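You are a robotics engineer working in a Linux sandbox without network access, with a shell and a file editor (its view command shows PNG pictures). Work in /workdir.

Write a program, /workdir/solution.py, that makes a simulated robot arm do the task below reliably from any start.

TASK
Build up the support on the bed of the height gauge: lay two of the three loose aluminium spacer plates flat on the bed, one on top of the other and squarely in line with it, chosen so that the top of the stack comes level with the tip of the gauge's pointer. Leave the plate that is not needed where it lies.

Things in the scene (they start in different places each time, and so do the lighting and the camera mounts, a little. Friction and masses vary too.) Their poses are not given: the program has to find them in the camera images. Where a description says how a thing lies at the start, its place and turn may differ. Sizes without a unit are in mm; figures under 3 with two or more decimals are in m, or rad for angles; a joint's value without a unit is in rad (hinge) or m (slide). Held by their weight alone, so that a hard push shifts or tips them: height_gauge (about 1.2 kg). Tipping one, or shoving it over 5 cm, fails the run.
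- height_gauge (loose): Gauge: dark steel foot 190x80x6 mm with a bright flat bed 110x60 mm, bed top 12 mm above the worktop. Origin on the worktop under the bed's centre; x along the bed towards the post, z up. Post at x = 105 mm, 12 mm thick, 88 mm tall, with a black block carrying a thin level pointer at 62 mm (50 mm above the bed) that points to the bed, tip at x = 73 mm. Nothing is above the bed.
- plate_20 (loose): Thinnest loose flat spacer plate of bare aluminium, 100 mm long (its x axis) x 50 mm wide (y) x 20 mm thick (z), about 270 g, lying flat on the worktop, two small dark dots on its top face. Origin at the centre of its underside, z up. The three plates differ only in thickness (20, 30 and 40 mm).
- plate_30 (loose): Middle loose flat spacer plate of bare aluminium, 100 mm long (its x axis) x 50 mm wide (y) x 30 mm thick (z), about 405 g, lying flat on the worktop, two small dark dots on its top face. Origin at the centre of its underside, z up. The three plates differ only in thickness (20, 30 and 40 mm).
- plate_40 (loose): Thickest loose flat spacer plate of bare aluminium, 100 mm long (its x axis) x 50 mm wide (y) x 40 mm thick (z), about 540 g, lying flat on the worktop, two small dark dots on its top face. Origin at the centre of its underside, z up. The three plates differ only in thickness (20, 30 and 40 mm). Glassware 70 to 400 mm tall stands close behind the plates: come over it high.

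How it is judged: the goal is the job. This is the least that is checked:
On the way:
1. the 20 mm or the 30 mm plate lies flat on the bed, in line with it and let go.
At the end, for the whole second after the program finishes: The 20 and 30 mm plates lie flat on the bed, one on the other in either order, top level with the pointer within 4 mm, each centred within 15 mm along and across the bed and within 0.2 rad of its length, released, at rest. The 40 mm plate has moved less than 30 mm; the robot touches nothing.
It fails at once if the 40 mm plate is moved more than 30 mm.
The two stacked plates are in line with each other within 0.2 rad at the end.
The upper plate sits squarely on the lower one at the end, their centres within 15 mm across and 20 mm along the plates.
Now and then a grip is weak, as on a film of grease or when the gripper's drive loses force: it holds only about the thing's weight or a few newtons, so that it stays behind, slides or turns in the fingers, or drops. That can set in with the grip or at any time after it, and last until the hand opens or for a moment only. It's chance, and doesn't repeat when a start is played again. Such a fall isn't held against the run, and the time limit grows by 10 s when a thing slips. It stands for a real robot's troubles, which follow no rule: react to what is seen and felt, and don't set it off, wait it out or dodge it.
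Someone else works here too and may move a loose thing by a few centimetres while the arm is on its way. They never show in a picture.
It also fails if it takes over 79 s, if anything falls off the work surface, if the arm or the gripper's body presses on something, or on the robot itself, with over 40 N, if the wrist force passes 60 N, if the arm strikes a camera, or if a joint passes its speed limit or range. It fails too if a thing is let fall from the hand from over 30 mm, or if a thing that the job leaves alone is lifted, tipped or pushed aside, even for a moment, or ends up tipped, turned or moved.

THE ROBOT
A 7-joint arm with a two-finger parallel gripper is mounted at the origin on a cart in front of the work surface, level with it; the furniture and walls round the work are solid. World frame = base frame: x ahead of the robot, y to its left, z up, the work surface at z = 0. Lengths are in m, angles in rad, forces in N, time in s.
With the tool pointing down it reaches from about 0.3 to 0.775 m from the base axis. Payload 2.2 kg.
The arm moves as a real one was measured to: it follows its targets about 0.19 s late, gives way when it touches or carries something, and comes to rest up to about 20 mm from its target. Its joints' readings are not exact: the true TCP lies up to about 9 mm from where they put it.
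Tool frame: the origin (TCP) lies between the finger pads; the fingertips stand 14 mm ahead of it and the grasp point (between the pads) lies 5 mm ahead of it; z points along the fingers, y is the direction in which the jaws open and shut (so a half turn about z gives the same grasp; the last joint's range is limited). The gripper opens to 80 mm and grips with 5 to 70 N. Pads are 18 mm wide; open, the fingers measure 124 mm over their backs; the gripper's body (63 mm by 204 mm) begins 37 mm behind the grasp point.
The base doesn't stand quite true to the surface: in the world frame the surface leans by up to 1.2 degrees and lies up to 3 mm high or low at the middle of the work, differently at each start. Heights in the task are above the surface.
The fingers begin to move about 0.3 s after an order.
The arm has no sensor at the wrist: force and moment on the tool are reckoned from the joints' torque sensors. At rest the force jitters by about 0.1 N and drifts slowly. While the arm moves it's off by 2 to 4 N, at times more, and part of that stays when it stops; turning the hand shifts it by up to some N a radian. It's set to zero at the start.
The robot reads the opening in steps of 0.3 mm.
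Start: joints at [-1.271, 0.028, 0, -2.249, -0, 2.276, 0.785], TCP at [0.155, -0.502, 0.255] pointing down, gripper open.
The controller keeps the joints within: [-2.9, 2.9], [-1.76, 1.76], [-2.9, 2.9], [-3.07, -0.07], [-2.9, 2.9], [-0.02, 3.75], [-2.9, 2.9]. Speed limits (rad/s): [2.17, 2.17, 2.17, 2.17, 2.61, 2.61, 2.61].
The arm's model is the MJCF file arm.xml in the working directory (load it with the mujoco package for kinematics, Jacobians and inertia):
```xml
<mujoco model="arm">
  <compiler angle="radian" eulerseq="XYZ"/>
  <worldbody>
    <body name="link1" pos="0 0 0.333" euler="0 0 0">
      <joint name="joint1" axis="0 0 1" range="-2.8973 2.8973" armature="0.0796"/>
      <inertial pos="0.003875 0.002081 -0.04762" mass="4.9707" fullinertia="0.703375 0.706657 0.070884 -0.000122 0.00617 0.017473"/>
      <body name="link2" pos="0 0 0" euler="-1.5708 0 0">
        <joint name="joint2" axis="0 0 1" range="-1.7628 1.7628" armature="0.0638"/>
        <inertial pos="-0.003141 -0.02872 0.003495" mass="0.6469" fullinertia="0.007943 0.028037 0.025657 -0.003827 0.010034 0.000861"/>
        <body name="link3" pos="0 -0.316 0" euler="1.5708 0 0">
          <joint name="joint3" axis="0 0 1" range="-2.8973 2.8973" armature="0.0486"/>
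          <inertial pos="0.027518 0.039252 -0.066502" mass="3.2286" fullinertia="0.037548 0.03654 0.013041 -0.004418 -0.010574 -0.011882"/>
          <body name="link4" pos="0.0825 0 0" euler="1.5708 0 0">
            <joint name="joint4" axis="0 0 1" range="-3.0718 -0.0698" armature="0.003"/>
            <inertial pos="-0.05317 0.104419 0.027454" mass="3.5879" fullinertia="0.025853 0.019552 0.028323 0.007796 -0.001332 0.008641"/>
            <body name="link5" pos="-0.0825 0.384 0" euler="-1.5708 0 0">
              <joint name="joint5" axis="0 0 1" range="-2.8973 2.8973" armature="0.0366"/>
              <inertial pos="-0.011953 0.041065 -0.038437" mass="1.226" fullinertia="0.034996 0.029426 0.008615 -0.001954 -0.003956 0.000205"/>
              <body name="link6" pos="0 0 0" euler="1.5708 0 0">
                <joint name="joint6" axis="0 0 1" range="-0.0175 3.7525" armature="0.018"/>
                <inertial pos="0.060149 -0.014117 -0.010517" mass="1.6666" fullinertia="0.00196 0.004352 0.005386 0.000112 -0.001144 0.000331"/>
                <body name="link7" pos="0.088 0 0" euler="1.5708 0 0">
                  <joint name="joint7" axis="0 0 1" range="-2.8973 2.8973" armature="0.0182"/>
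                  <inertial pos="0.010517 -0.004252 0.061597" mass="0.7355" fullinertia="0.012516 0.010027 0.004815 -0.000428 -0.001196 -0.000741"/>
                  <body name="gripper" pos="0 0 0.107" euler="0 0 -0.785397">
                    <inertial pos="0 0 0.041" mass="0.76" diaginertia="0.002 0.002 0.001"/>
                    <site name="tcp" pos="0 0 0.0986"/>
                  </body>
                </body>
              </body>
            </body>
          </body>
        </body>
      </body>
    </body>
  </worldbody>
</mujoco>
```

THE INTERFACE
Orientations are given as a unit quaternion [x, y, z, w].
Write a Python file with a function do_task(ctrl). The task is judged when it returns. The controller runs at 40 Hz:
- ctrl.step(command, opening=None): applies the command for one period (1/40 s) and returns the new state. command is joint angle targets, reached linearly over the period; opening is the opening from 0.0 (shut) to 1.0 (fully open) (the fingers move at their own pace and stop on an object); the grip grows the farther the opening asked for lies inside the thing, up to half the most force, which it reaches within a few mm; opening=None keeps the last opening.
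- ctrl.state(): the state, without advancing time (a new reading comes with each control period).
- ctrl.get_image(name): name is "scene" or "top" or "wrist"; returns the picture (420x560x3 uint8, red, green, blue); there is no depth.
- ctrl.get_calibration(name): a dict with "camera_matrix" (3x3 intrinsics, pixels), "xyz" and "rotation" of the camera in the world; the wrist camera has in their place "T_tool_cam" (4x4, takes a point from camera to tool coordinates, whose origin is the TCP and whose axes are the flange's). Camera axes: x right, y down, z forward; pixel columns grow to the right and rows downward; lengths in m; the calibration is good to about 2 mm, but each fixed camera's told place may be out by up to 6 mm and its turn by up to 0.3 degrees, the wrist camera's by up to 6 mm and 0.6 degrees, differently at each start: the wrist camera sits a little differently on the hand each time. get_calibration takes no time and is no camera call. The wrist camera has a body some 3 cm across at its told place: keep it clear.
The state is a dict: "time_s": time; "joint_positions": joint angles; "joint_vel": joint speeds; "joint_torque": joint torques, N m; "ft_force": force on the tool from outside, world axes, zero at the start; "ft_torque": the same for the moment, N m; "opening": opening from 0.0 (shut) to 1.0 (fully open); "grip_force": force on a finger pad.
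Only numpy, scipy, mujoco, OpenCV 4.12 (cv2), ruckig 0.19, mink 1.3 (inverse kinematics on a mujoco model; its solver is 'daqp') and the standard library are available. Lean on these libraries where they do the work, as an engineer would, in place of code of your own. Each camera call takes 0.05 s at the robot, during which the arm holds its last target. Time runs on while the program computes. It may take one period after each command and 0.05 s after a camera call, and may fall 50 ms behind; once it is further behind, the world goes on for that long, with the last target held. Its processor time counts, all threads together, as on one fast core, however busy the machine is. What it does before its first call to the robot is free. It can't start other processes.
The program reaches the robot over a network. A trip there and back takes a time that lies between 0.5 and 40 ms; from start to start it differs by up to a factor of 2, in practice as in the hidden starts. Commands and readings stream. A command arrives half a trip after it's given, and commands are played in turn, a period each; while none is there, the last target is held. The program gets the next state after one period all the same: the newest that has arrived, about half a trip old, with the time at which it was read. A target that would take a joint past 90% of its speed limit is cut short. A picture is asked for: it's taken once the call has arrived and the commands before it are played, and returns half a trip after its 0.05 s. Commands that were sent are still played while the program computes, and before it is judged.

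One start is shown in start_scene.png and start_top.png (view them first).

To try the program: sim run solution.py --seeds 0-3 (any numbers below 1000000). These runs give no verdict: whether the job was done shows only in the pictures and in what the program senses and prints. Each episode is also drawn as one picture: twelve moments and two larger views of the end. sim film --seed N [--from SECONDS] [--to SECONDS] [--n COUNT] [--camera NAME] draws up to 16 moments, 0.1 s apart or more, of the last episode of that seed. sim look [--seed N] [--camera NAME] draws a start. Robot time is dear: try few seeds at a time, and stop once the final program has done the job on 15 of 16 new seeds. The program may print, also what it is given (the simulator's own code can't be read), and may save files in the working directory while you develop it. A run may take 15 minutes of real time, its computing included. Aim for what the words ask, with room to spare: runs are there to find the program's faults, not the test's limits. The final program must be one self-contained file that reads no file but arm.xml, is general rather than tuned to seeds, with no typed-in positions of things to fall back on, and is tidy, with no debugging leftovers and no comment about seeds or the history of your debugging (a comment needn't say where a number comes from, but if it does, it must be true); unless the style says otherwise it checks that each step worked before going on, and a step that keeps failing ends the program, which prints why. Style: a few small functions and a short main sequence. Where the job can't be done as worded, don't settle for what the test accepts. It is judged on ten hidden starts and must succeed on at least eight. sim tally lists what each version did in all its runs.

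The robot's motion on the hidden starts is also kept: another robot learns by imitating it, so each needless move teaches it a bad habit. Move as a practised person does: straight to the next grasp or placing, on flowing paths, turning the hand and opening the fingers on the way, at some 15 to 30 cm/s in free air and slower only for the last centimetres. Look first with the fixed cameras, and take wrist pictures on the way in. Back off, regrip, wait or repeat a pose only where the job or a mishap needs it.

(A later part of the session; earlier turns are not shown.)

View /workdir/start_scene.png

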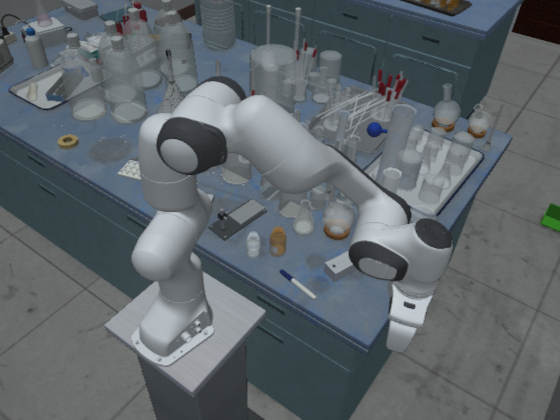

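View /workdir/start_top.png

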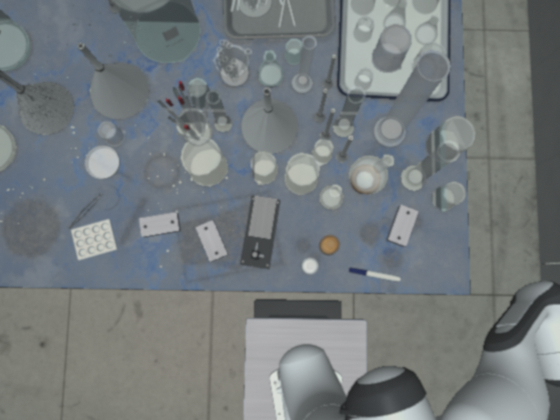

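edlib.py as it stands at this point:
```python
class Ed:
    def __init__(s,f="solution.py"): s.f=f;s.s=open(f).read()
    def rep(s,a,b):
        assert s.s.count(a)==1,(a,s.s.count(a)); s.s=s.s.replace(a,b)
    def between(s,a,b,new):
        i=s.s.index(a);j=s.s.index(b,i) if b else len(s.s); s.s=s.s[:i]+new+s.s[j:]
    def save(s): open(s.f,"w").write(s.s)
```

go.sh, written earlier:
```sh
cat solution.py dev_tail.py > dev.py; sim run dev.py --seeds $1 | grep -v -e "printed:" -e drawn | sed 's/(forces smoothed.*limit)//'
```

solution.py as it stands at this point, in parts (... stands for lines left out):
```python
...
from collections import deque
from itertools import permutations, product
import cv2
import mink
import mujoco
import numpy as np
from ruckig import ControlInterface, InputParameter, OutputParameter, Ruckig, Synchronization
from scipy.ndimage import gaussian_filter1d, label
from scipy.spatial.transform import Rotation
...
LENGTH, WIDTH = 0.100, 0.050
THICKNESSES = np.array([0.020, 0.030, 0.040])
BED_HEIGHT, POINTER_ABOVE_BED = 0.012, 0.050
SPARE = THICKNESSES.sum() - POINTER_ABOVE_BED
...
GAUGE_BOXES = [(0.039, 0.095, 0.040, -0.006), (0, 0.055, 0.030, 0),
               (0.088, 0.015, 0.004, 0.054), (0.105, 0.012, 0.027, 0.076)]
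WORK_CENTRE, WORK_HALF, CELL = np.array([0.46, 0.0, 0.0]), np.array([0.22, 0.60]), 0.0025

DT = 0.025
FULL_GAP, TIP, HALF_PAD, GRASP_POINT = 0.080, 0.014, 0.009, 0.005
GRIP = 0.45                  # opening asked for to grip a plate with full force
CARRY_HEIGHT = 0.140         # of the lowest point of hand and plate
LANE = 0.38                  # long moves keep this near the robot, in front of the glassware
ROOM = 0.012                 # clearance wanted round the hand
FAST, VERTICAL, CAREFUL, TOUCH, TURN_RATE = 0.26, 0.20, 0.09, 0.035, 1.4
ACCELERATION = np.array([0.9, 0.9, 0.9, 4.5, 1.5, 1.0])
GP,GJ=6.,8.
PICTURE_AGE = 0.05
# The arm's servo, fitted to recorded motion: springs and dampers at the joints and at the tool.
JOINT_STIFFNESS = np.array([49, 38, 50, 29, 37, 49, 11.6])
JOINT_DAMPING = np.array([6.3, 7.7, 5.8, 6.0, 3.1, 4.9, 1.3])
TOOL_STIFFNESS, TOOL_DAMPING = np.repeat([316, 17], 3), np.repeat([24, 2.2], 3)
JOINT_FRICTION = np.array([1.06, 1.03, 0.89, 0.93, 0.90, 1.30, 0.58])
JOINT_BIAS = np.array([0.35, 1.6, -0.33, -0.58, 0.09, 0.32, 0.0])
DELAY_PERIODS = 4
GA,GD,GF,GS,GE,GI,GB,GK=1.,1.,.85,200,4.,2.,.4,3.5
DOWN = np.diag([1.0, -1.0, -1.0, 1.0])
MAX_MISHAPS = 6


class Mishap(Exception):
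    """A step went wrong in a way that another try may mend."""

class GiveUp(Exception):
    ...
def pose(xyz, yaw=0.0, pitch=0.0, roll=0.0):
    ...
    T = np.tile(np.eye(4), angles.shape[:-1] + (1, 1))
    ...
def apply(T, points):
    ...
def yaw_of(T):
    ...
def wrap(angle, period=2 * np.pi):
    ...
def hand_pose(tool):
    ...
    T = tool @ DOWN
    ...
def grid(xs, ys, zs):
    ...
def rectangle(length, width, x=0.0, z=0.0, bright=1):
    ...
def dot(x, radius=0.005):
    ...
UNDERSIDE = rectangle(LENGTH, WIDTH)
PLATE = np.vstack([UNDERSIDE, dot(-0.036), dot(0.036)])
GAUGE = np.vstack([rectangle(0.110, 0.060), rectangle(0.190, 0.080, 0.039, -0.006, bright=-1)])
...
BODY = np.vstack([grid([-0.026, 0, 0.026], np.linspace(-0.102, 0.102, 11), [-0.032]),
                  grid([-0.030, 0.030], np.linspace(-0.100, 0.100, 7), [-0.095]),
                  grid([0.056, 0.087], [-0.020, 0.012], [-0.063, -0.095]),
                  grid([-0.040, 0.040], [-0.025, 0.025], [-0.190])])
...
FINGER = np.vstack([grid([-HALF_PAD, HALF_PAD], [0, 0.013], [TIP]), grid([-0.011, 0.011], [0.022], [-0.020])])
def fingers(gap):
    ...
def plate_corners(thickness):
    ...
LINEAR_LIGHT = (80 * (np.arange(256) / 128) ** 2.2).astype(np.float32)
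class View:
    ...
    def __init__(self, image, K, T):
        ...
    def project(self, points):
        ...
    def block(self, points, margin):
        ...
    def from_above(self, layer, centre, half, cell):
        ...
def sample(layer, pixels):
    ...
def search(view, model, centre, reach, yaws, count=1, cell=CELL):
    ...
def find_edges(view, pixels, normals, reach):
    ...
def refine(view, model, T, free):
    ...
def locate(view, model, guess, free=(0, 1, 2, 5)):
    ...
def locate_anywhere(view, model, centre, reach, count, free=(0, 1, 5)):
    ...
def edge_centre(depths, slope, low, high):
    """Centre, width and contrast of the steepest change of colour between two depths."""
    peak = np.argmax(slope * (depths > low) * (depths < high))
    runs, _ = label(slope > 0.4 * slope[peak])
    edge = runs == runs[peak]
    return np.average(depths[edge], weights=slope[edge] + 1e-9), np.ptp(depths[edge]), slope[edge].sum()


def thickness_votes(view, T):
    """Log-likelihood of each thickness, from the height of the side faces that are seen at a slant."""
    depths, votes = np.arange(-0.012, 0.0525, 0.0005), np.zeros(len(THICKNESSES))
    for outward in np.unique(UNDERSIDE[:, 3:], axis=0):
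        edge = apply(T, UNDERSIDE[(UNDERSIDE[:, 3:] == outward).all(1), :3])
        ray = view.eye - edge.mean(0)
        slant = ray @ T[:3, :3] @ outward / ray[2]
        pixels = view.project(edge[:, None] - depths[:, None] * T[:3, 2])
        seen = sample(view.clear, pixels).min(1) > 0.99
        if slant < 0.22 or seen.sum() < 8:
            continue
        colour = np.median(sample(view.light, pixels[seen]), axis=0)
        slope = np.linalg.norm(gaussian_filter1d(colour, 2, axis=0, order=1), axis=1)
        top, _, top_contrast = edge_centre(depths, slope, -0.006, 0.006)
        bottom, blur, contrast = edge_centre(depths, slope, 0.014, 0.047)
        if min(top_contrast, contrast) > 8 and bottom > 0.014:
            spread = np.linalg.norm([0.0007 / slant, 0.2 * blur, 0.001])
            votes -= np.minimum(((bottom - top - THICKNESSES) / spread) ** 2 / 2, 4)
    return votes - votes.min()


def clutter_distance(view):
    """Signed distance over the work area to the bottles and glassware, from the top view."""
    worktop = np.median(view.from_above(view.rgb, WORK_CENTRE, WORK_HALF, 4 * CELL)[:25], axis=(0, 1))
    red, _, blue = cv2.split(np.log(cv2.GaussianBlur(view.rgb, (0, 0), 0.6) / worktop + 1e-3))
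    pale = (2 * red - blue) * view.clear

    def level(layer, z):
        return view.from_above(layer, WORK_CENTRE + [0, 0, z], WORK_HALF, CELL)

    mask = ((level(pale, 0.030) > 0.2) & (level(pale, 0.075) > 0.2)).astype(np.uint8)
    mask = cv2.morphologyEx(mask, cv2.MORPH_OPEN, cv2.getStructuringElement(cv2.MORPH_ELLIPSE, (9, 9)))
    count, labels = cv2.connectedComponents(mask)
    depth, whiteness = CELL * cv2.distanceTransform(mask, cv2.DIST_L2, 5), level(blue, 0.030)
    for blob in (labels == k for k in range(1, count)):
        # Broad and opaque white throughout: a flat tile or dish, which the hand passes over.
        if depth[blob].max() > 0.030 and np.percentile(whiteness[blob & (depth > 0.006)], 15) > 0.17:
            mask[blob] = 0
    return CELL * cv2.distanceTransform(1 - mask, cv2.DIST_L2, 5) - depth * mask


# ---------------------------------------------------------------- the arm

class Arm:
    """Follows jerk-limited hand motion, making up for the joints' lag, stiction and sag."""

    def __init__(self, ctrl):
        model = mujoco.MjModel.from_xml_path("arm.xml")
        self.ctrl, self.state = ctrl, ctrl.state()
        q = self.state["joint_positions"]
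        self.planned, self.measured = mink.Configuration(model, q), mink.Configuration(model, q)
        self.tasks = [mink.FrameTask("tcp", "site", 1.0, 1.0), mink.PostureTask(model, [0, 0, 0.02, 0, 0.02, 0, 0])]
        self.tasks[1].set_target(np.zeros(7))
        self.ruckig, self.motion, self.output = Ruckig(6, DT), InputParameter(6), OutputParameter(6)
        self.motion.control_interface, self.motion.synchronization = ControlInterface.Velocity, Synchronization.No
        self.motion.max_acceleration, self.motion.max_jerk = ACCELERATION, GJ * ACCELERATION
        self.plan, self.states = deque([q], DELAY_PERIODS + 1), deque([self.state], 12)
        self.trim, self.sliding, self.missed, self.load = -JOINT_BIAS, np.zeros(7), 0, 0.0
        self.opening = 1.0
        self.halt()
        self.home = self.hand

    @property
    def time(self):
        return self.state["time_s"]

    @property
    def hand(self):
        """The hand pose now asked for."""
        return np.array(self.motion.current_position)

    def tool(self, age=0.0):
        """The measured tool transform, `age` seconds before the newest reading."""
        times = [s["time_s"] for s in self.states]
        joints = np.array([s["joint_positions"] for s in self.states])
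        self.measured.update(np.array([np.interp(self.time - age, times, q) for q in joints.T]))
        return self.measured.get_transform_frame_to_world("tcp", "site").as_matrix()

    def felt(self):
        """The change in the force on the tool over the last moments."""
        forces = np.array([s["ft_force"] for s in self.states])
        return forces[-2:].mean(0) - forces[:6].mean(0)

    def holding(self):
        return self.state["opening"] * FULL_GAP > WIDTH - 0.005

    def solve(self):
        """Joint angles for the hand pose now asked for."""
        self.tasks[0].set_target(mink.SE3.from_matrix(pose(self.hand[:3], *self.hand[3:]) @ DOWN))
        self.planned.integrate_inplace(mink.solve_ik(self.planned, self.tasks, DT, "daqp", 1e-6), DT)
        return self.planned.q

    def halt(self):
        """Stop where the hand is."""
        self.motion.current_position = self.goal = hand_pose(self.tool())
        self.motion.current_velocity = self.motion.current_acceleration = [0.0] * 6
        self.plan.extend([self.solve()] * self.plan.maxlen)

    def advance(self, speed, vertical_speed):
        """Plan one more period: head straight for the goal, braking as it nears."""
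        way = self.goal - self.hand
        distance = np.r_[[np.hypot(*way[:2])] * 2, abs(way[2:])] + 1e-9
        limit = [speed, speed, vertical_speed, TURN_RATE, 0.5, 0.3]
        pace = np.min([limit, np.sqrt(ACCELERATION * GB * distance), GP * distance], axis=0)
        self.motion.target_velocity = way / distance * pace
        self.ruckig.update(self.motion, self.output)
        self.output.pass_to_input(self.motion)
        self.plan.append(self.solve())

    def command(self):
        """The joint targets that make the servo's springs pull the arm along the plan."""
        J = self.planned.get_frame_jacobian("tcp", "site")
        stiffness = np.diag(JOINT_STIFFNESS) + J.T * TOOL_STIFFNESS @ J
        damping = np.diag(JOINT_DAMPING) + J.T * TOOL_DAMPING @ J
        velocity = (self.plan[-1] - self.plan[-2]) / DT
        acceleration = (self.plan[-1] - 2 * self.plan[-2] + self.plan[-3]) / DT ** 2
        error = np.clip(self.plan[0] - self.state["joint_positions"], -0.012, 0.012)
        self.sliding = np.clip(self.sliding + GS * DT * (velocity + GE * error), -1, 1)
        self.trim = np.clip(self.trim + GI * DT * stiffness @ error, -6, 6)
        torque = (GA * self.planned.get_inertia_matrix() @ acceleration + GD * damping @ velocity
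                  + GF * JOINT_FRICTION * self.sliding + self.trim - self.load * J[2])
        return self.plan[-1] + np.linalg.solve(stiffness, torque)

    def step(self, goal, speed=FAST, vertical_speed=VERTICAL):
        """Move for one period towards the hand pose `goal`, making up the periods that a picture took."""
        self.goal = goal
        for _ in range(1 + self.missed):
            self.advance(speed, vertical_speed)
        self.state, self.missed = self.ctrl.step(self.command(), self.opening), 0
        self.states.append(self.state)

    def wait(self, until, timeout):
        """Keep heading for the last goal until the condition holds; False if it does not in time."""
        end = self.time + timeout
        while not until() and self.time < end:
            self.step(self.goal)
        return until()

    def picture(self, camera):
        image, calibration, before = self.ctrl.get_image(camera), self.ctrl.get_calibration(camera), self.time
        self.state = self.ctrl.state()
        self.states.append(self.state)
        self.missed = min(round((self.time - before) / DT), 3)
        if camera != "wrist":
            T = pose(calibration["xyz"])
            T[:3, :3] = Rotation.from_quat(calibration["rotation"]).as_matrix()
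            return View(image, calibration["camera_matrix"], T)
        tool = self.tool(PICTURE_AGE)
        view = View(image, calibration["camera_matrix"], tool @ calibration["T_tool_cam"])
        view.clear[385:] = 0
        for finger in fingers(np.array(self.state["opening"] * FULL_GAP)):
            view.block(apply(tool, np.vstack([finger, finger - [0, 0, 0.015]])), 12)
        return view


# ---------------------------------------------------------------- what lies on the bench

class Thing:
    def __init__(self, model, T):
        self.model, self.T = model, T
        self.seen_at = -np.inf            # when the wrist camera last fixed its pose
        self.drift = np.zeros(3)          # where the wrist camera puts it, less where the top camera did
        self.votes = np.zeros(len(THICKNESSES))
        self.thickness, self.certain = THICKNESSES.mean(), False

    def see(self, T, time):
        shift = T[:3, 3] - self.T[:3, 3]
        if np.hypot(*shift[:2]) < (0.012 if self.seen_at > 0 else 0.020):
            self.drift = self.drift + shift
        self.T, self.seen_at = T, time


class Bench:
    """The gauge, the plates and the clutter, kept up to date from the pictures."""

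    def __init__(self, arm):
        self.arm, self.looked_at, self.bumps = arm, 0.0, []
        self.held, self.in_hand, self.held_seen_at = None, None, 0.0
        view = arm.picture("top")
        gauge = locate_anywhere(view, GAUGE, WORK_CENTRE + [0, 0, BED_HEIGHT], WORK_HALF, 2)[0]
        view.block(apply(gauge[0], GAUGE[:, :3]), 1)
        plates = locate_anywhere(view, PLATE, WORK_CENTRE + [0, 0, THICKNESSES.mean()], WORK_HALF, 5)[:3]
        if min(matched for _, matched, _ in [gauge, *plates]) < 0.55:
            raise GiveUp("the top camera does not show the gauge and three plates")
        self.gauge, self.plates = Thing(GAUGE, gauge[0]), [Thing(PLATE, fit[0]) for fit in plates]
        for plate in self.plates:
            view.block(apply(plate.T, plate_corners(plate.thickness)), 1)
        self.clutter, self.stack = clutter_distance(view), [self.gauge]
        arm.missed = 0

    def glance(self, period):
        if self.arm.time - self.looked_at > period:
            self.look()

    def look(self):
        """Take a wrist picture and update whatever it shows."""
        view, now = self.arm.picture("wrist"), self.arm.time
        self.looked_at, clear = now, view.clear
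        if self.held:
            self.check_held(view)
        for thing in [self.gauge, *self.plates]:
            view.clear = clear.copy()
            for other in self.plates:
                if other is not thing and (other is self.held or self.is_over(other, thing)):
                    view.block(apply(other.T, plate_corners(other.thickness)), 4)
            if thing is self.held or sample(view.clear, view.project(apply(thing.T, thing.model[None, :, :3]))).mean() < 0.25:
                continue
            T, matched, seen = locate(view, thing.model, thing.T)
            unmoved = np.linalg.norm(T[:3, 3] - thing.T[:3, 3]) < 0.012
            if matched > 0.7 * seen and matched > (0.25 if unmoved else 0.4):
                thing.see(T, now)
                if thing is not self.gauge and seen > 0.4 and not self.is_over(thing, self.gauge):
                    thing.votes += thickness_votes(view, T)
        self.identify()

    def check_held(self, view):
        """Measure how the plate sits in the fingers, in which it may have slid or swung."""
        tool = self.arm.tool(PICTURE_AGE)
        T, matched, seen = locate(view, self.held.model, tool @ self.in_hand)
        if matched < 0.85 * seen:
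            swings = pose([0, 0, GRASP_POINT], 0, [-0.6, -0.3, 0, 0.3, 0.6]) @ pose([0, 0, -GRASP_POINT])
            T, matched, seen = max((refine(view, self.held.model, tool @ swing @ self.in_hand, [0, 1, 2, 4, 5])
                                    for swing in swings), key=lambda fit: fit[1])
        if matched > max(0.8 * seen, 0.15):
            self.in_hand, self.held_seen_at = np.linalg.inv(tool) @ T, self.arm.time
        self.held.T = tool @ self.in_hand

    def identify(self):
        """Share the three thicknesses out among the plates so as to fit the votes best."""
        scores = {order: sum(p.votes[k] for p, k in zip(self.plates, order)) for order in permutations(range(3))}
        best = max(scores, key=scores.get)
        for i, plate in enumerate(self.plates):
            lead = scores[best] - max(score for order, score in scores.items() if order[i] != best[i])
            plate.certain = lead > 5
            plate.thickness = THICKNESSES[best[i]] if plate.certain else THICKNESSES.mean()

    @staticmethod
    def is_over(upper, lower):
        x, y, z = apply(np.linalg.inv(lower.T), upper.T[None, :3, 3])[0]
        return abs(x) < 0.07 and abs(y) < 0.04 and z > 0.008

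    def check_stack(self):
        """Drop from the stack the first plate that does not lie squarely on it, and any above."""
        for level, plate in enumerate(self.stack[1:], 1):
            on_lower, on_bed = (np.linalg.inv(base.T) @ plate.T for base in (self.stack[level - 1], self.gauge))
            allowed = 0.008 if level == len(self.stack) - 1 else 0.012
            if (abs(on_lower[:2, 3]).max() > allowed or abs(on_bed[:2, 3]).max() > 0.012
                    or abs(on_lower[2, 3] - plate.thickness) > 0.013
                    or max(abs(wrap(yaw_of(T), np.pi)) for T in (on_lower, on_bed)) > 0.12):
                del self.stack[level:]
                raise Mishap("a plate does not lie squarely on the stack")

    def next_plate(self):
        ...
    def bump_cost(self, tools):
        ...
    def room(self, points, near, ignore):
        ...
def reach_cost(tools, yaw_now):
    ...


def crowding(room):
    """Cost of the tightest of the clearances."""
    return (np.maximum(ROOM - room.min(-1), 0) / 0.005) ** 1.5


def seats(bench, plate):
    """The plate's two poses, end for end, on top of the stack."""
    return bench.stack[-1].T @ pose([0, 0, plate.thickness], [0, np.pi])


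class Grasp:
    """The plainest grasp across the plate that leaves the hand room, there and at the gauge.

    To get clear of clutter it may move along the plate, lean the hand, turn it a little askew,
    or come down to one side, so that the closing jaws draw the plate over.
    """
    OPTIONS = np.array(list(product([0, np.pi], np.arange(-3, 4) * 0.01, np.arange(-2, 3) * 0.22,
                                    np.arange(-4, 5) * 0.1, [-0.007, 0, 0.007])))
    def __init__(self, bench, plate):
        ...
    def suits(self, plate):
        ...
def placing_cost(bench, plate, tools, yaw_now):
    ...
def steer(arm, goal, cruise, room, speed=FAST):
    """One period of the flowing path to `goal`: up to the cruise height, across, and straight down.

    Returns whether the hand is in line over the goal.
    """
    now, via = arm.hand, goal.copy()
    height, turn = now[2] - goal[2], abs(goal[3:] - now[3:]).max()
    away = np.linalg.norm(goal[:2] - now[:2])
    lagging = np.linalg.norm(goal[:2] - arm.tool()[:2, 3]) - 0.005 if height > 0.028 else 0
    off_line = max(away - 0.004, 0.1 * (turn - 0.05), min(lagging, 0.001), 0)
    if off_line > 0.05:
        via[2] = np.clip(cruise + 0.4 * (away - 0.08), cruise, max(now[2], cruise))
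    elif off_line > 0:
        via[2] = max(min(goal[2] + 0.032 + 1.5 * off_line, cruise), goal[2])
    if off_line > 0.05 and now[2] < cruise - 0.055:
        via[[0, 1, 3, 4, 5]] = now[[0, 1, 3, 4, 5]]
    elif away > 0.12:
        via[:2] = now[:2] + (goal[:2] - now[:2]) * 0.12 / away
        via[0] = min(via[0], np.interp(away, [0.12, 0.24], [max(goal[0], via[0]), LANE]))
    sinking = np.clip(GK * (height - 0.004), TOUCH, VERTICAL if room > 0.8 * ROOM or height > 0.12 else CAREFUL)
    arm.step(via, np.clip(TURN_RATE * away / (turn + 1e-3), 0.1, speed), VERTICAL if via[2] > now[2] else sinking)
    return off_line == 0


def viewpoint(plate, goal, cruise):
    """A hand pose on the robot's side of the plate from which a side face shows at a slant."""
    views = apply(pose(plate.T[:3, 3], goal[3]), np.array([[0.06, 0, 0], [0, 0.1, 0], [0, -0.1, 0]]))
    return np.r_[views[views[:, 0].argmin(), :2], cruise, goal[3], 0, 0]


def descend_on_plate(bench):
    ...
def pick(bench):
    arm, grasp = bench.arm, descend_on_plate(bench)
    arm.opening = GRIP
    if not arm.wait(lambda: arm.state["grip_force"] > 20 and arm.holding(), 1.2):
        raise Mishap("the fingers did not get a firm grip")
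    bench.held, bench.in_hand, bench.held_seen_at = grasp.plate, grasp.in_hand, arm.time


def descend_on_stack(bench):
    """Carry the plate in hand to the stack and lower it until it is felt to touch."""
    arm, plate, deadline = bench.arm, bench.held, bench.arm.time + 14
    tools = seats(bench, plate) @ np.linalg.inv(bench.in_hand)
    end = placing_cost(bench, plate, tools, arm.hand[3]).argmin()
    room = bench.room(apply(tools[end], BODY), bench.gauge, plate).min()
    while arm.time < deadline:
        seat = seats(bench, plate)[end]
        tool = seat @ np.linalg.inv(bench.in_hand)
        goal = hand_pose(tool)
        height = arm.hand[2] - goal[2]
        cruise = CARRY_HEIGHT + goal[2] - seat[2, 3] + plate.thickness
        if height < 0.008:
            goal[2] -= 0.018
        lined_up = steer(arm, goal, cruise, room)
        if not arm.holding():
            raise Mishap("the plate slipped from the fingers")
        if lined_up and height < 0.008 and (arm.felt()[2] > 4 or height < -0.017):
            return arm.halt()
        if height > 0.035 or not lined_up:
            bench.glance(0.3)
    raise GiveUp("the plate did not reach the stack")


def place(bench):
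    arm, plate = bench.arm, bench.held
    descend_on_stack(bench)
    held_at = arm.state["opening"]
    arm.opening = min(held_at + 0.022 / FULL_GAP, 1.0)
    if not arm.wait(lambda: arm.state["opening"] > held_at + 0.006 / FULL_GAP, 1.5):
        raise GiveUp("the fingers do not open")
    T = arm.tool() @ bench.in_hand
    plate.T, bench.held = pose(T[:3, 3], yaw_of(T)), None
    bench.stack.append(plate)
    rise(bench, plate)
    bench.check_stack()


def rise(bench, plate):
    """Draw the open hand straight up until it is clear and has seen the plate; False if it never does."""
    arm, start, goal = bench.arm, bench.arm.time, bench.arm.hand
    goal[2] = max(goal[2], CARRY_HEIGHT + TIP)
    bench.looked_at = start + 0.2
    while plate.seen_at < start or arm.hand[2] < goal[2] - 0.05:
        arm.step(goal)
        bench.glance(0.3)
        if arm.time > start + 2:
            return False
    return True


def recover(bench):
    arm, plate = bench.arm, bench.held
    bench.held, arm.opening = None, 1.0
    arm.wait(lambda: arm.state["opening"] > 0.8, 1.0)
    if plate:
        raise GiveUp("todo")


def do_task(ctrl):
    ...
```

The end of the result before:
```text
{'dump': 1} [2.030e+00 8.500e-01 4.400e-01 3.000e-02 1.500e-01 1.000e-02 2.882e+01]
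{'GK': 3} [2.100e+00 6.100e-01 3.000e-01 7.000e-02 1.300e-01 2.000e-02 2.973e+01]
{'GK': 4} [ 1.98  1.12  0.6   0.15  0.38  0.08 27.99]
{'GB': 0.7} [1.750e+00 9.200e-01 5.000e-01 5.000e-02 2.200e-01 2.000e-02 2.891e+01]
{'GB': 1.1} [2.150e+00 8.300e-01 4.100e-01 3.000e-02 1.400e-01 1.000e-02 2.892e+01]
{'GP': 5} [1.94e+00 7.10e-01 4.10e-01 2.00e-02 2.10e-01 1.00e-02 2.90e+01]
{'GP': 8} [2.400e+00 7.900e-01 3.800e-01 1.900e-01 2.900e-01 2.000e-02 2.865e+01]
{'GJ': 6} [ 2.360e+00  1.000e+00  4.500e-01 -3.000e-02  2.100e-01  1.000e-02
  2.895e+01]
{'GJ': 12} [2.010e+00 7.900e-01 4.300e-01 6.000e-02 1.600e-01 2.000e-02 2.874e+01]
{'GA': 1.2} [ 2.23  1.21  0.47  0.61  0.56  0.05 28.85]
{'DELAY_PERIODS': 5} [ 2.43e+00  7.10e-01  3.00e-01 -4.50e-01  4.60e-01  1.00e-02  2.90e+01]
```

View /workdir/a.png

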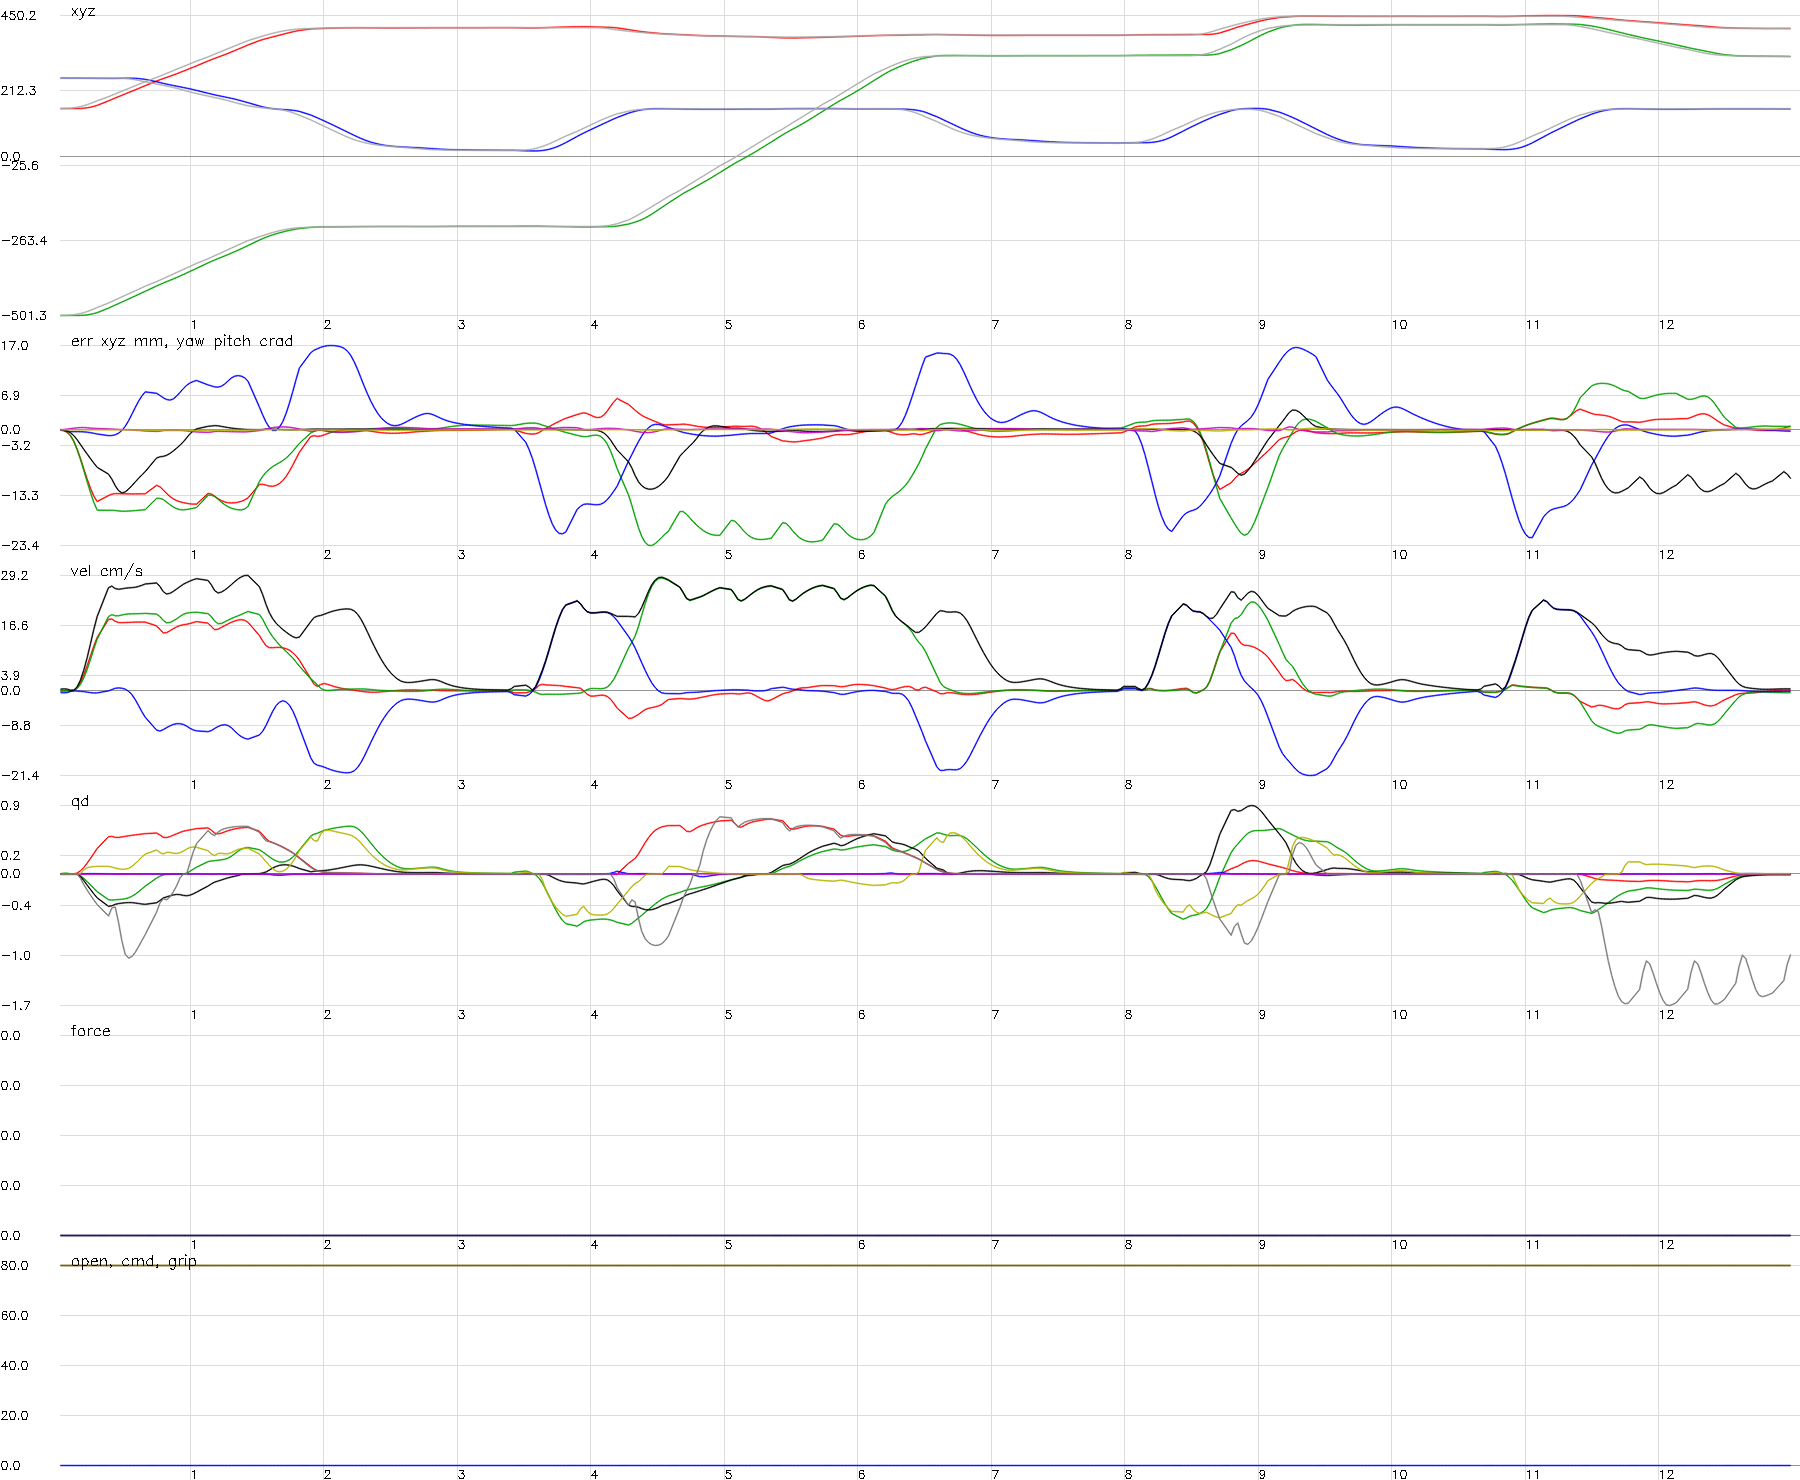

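```bash
cd /workdir; cat > ed6.py <<'E'
from edlib import Ed
e=Ed()
e.rep("GP,GJ=6.,8.\n","");e.rep("GA,GD,GF,GS,GE,GI,GB,GK=1.,1.,.85,200,4.,2.,.4,3.5\n","")
e.rep("ACCELERATION * GB * distance), GP * distance","0.75 * ACCELERATION * distance), 6 * distance")
e.rep("GJ * ACC","10 * ACC");e.rep("GS * DT * (velocity + GE * error)","300 * DT * (velocity + 4 * error)");e.rep("GI * DT","2 * DT")
e.rep("GA * self","self");e.rep("GD * damping","damping");e.rep("GF * JOINT","0.85 * JOINT");e.rep("GK * (height - 0.004)","3.5 * (height - 0.002)")
e.rep("slant < 0.22","slant < 0.3");e.rep("[0.0007 / slant,","[0.001 / slant,");e.rep("(bottom - top - THICKNESSES)","(bottom - top + 0.001 - THICKNESSES)")
e.rep("    runs, _ = label(slope > 0.4 * slope[peak])","    runs, _ = label(slope >= 0.4 * slope[peak])")
e.rep("if min(top_contrast, contrast) > 8 and bottom > 0.014:","if top_contrast > 8 and contrast > 12 and bottom > 0.014:")
e.rep("        self.votes = np.zeros(len(THICKNESSES))\n","        self.votes, self.read_from = np.zeros(len(THICKNESSES)), np.zeros(3)\n")
e.rep("        self.T, self.seen_at = T, time\n",'''        self.T, self.seen_at = T, time

    def read_thickness(self, view):
        """Add the view's votes, unless it only repeats the last one."""
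        if np.linalg.norm(view.eye - self.read_from) > 0.012:
            self.votes, self.read_from = self.votes + thickness_votes(view, self.T), view.eye
''')
e.rep("thing.votes += thickness_votes(view, T)","thing.read_thickness(view)")
e.rep("if matched > 0.7 * seen and matched > (0.25 if unmoved else 0.4):","if matched > max(0.7 * seen, 0.25 if unmoved else 0.38) and not self.is_another(thing, T):")
e.rep("    @staticmethod\n    def is_over",'''    def is_another(self, thing, T):
        """Whether a fit for this thing has in fact found one of the others."""
        return any(np.linalg.norm(other.T[:3, 3] - T[:3, 3]) < 0.012 for other in [self.gauge, *self.plates] if other is not thing)

    def find_fallen(self, plate, camera, reach):
        """Search for a plate that may lie any way round, either side up, aslant or on something."""
        view, fits = self.arm.picture(camera), []
        free = [0, 1, 2, 3, 4, 5] if camera == "wrist" else [0, 1, 5]
        for model, support in product([PLATE, UNDERSIDE], [0, BED_HEIGHT, SPARE]):
            centre = np.append(plate.T[:2, 3], self.gauge.T[2, 3] - BED_HEIGHT + support + plate.thickness)
            for T, _, _ in locate_anywhere(view, model, centre, reach, 3, free):
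                T, matched, seen = refine(view, model, T, free)
                apart = min(np.hypot(*(other.T - T)[:2, 3]) for other in self.plates if other is not plate)
                if matched > max(0.8 * seen, 0.6) and not self.is_another(plate, T) and (camera == "wrist" or apart > 0.04):
                    fits.append((matched * len(model), model, T))
        if fits:
            _, plate.model, T = max(fits, key=lambda fit: fit[0])
            plate.T = T if T[2, 2] < np.cos(0.08) else pose(T[:3, 3], yaw_of(T))
        self.arm.missed = 0
        return bool(fits)

    @staticmethod
    def is_over''')
e.rep('''and any above."""''','''and any above; True if all do."""''')
e.rep('''                raise Mishap("a plate does not lie squarely on the stack")
''','''                return False
        return True
''')
e.between("def seats(","class Grasp",'''def seats(bench, plate):
    """The plate's two poses, end for end, on top of the stack and halfway between that and the bed's line."""
    top = np.linalg.inv(bench.gauge.T) @ bench.stack[-1].T
    xyz = top[:3, 3] * [0.5, 0.5, 1] + [0, 0, plate.thickness]
    return bench.gauge.T @ pose(xyz, wrap(yaw_of(top), np.pi) / 2 + np.array([0, np.pi]))


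''')
e.between("def viewpoint","def pick",'''def study_pose(arm, plate, goal, aside):
    """Where to head while the plate's thickness is in doubt, so that a side face shows at a slant.

    The camera sees little ahead of the hand, so the hand is not yet turned to face the plate.
    If the way in has not been enough, the hand moves `aside`, towards the robot.
    """
    way = goal[:2] - arm.hand[:2]
    yaw = arm.goal[3] if aside or abs(wrap(np.arctan2(way[1], way[0]) - goal[3])) < 1.1 else goal[3]
    if aside:
        places = apply(pose(plate.T[:3, 3], yaw), np.array([[0.08, 0, 0], [-0.05, 0.12, 0], [-0.05, -0.12, 0], [-0.09, 0, 0]]))
        goal = places[np.argsort(places[:3, 0])[(aside - 1) % 2]]
    return np.r_[goal[:2], CARRY_HEIGHT + TIP, yaw, 0, 0]


def descend_on_plate(bench):
    """Go to the next plate, making sure of it on the way, and straddle it; returns the grasp."""
    arm, grasp, cruise, deadline = bench.arm, None, CARRY_HEIGHT + TIP, bench.arm.time + 16
    asides = dict.fromkeys(bench.plates, 0)
    while arm.time < deadline:
        plate = bench.next_plate()
        if not (grasp and grasp.suits(plate)):
            grasp = Grasp(bench, plate)
            arm.opening = grasp.gap / FULL_GAP
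        goal = hand_pose(plate.T @ grasp.on_plate)
        height = arm.hand[2] - goal[2]
        studying = not plate.certain and np.linalg.norm(goal[:2] - arm.hand[:2]) < 0.26
        if not plate.certain:
            goal = study_pose(arm, plate, goal, asides[plate])
            asides[plate] += np.linalg.norm(goal[:2] - arm.hand[:2]) < 0.015
        elif arm.time - plate.seen_at > 1.0 and height > 0.07:
            goal[2] = cruise
        lined_up = steer(arm, goal, cruise, grasp.room, STUDY if studying else FAST)
        if np.linalg.norm(arm.felt()) > 7:
            arm.halt()
            if lined_up and arm.hand[2] - goal[2] < 0.006 and height < 0.006:
                return grasp
            bench.bumps.append(plate.T @ grasp.on_plate)
            raise Mishap("the hand bumped into something on its way to a plate")
        if lined_up and height < 0.006:
            return grasp
        if height > 0.04 or not lined_up:
            bench.glance(0.15 if studying else 0.3)
    raise GiveUp("the wrist camera cannot make out the next plate")


''')
e.rep("FAST, VERTICAL, CAREFUL, TOUCH, TURN_RATE = 0.26, 0.20,","FAST, STUDY, VERTICAL, CAREFUL, TOUCH, TURN_RATE = 0.26, 0.20, 0.20,")
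e.rep("    bench.held, bench.in_hand, bench.held_seen_at = grasp.plate, grasp.in_hand, arm.time\n","""    bench.held, bench.in_hand, bench.held_seen_at = grasp.plate, grasp.in_hand, arm.time
    arm.load = PLATE_WEIGHT_PER_METRE * grasp.plate.thickness
""")
e.rep("SPARE = ","PLATE_WEIGHT_PER_METRE = 132.0\nSPARE = ")
e.between("        if not arm.holding():\n            raise","        if height > 0.035",'''        if not arm.holding():
            raise Mishap("the plate slipped from the fingers")
        if lined_up and height < 0.010 and (arm.felt()[2] > 4 or height < -0.015):
            return arm.halt()
        if np.linalg.norm(arm.felt()) > 11:
            arm.halt()
            bench.bumps.append(tool)
            raise Mishap("the plate or the hand bumped into something on its way to the stack")
''')
e.rep("goal[2] -= 0.018","goal[2] -= 0.022")
e.rep("    arm.opening = min(held_at + 0.022 / FULL_GAP, 1.0)\n","    arm.opening, arm.load = min(held_at + 0.022 / FULL_GAP, 1.0), 0.0\n")
e.rep("    rise(bench, plate)\n    bench.check_stack()\n","""    if not rise(bench, plate):
        bench.stack.pop()
        find_again(bench, plate)
    if not bench.check_stack() or plate not in bench.stack:
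        raise Mishap("a plate does not lie squarely on the stack")
""")
e.between("def recover(",None,'''def move_to(arm, goal):
    while not steer(arm, goal, goal[2], ROOM) or abs(arm.hand[2] - goal[2]) > 0.003:
        pass


def find_again(bench, plate):
    """Look for a plate that is not where it was expected: from high over it, then with the top camera."""
    arm = bench.arm
    move_to(arm, np.r_[arm.hand[:2], 0.24, arm.hand[3], 0, 0])
    if not bench.find_fallen(plate, "wrist", 0.15):
        move_to(arm, arm.home)
        if not bench.find_fallen(plate, "top", 0.3):
            raise GiveUp("a fallen plate is nowhere to be seen lying flat")


def recover(bench):
    """Get the hand clear after a mishap and find out where the plate is."""
    arm, plate = bench.arm, bench.held or bench.next_plate()
    if bench.held and arm.holding():
        return move_to(arm, np.r_[arm.hand[:2], max(arm.hand[2], CARRY_HEIGHT) + 0.03, arm.hand[3:]])
    if bench.held:
        below = bench.stack[-1].T[2, 3] if bench.is_over(plate, bench.gauge) else bench.gauge.T[2, 3] - BED_HEIGHT
        plate.T = pose([*plate.T[:2, 3], below + plate.thickness], yaw_of(plate.T))
    gripping = arm.opening == GRIP
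    bench.held, arm.load, arm.goal = None, 0.0, arm.hand
    if gripping:
        arm.opening = 1.0
        arm.wait(lambda: arm.state["opening"] > 0.75, 1.0)
    if not rise(bench, plate):
        find_again(bench, plate)
    if bench.is_over(plate, bench.gauge):
        bench.stack.append(plate)
    bench.check_stack()


def do_task(ctrl):
    arm = Arm(ctrl)
    try:
        bench, mishaps = Bench(arm), 0
        while len(bench.stack) < 3:
            try:
                if not bench.held:
                    pick(bench)
                place(bench)
            except Mishap as mishap:
                print(f"{arm.time:.1f} s: {mishap}")
                mishaps += 1
                if mishaps > MAX_MISHAPS:
                    raise GiveUp("too many tries went wrong")
                recover(bench)
        print("Done: both plates lie squarely on the bed.")
    except GiveUp as reason:
        print(f"Stopping: {reason}.")
    arm.wait(lambda: abs(arm.goal - arm.hand).max() < 0.002, 1.0)
''')
e.save()
E
python ed6.py; bash go.sh 12,15,9,19; python pl.py 244920
```

View /workdir/a.png

```text
seed 12: ran (18.91 s, 0.12 s of it while the program computed)
  peaks : {'wrist_N': 10.34, 'joint_speed': 0.84}
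      0.1 grasp c t30 [ 3.142 -0.02   0.    -0.1    0.   ] room 16 cpu 28
      0.4 grasp c t30 [ 0.   -0.02 -0.22 -0.1   0.  ] room 18 cpu 36
      10.6 grasp a t20 [ 0.   -0.01 -0.22 -0.1   0.  ] room 22 cpu 20
    Done: both plates lie squarely on the bed.
      final: ['20: -4.8 -4.5 48.3 y3.12', '30: -4.2 -3.6 31.9 y3.14'] [[11.9, 0.6, 0.0], [0.0, 0.0, 4.0], [0.0, 15.9, 0.7]]
      log 233165
seed 15: ran (16.36 s, 0.17 s of it while the program computed)
  peaks : {'wrist_N': 18.43, 'joint_speed': 0.52}
      0.1 grasp c t30 [ 0.   -0.02 -0.22  0.2   0.  ] room 9 cpu 28
      1.0 grasp c t30 [ 0.    -0.02  -0.22   0.2   -0.007] room 10 cpu 36
      1.2 grasp b t30 [3.142 0.    0.    0.    0.007] room 8 cpu 20
      3.3 grasp b t30 [3.142 0.01  0.    0.    0.007] room 8 cpu 24
      3.5 grasp b t20 [3.142 0.01  0.    0.    0.007] room 7 cpu 20
      9.6 grasp a t30 [3.142 0.    0.    0.    0.   ] room 14 cpu 20
    Done: both plates lie squarely on the bed.
      final: ['30: -3.2 -6.4 53.7 y3.13', '20: -0.7 -2.8 17.7 y-3.14'] [[1.4, 6.0, 0.0], [7.4, 0.0, 0.0], [0.0, 2.8, 11.7]]
      log 244920
seed 9: stopped at 3.69 s: the arm or the gripper's body pressed on something with over 40 N (gripper body/arm wrist3 on glass_heap_c1) (3.69 s, 0.14 s of it while the program computed)
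  peaks : {'wrist_N': 9.67, 'joint_speed': 0.77}
      0.1 grasp a t30 [ 0.   -0.01 -0.22 -0.1   0.  ] room 5 cpu 27
      0.7 grasp a t30 [ 0.   -0.01 -0.22  0.    0.  ] room 2 cpu 28
    3.6 s: the hand bumped into something on its way to a plate
      final: [] [[0.0, 14.9, 0.4], [0.0, 0.0, 0.0], [0.0, 0.0, 0.0]]
seed 19: ran (16.58 s, 0.17 s of it while the program computed)
  peaks : {'wrist_N': 15.1, 'joint_speed': 0.73}
      0.1 grasp c t30 [ 3.142  0.     0.    -0.2    0.007] room 10 cpu 24
      1.3 grasp c t30 [ 3.142  0.     0.    -0.1    0.007] room 7 cpu 28
      8.4 grasp b t30 [0. 0. 0. 0. 0.] room 14 cpu 20
      8.6 grasp b t20 [0. 0. 0. 0. 0.] room 11 cpu 20
    Done: both plates lie squarely on the bed.
      final: ['20: -0.4 -5.0 54.9 y0.01', '30: -4.2 -3.2 25.7 y-3.13'] [[0.0, 2.5, 10.3], [7.9, 0.0, 0.0], [0.0, 8.0, 0.0]]
      log 235524
4 run
```

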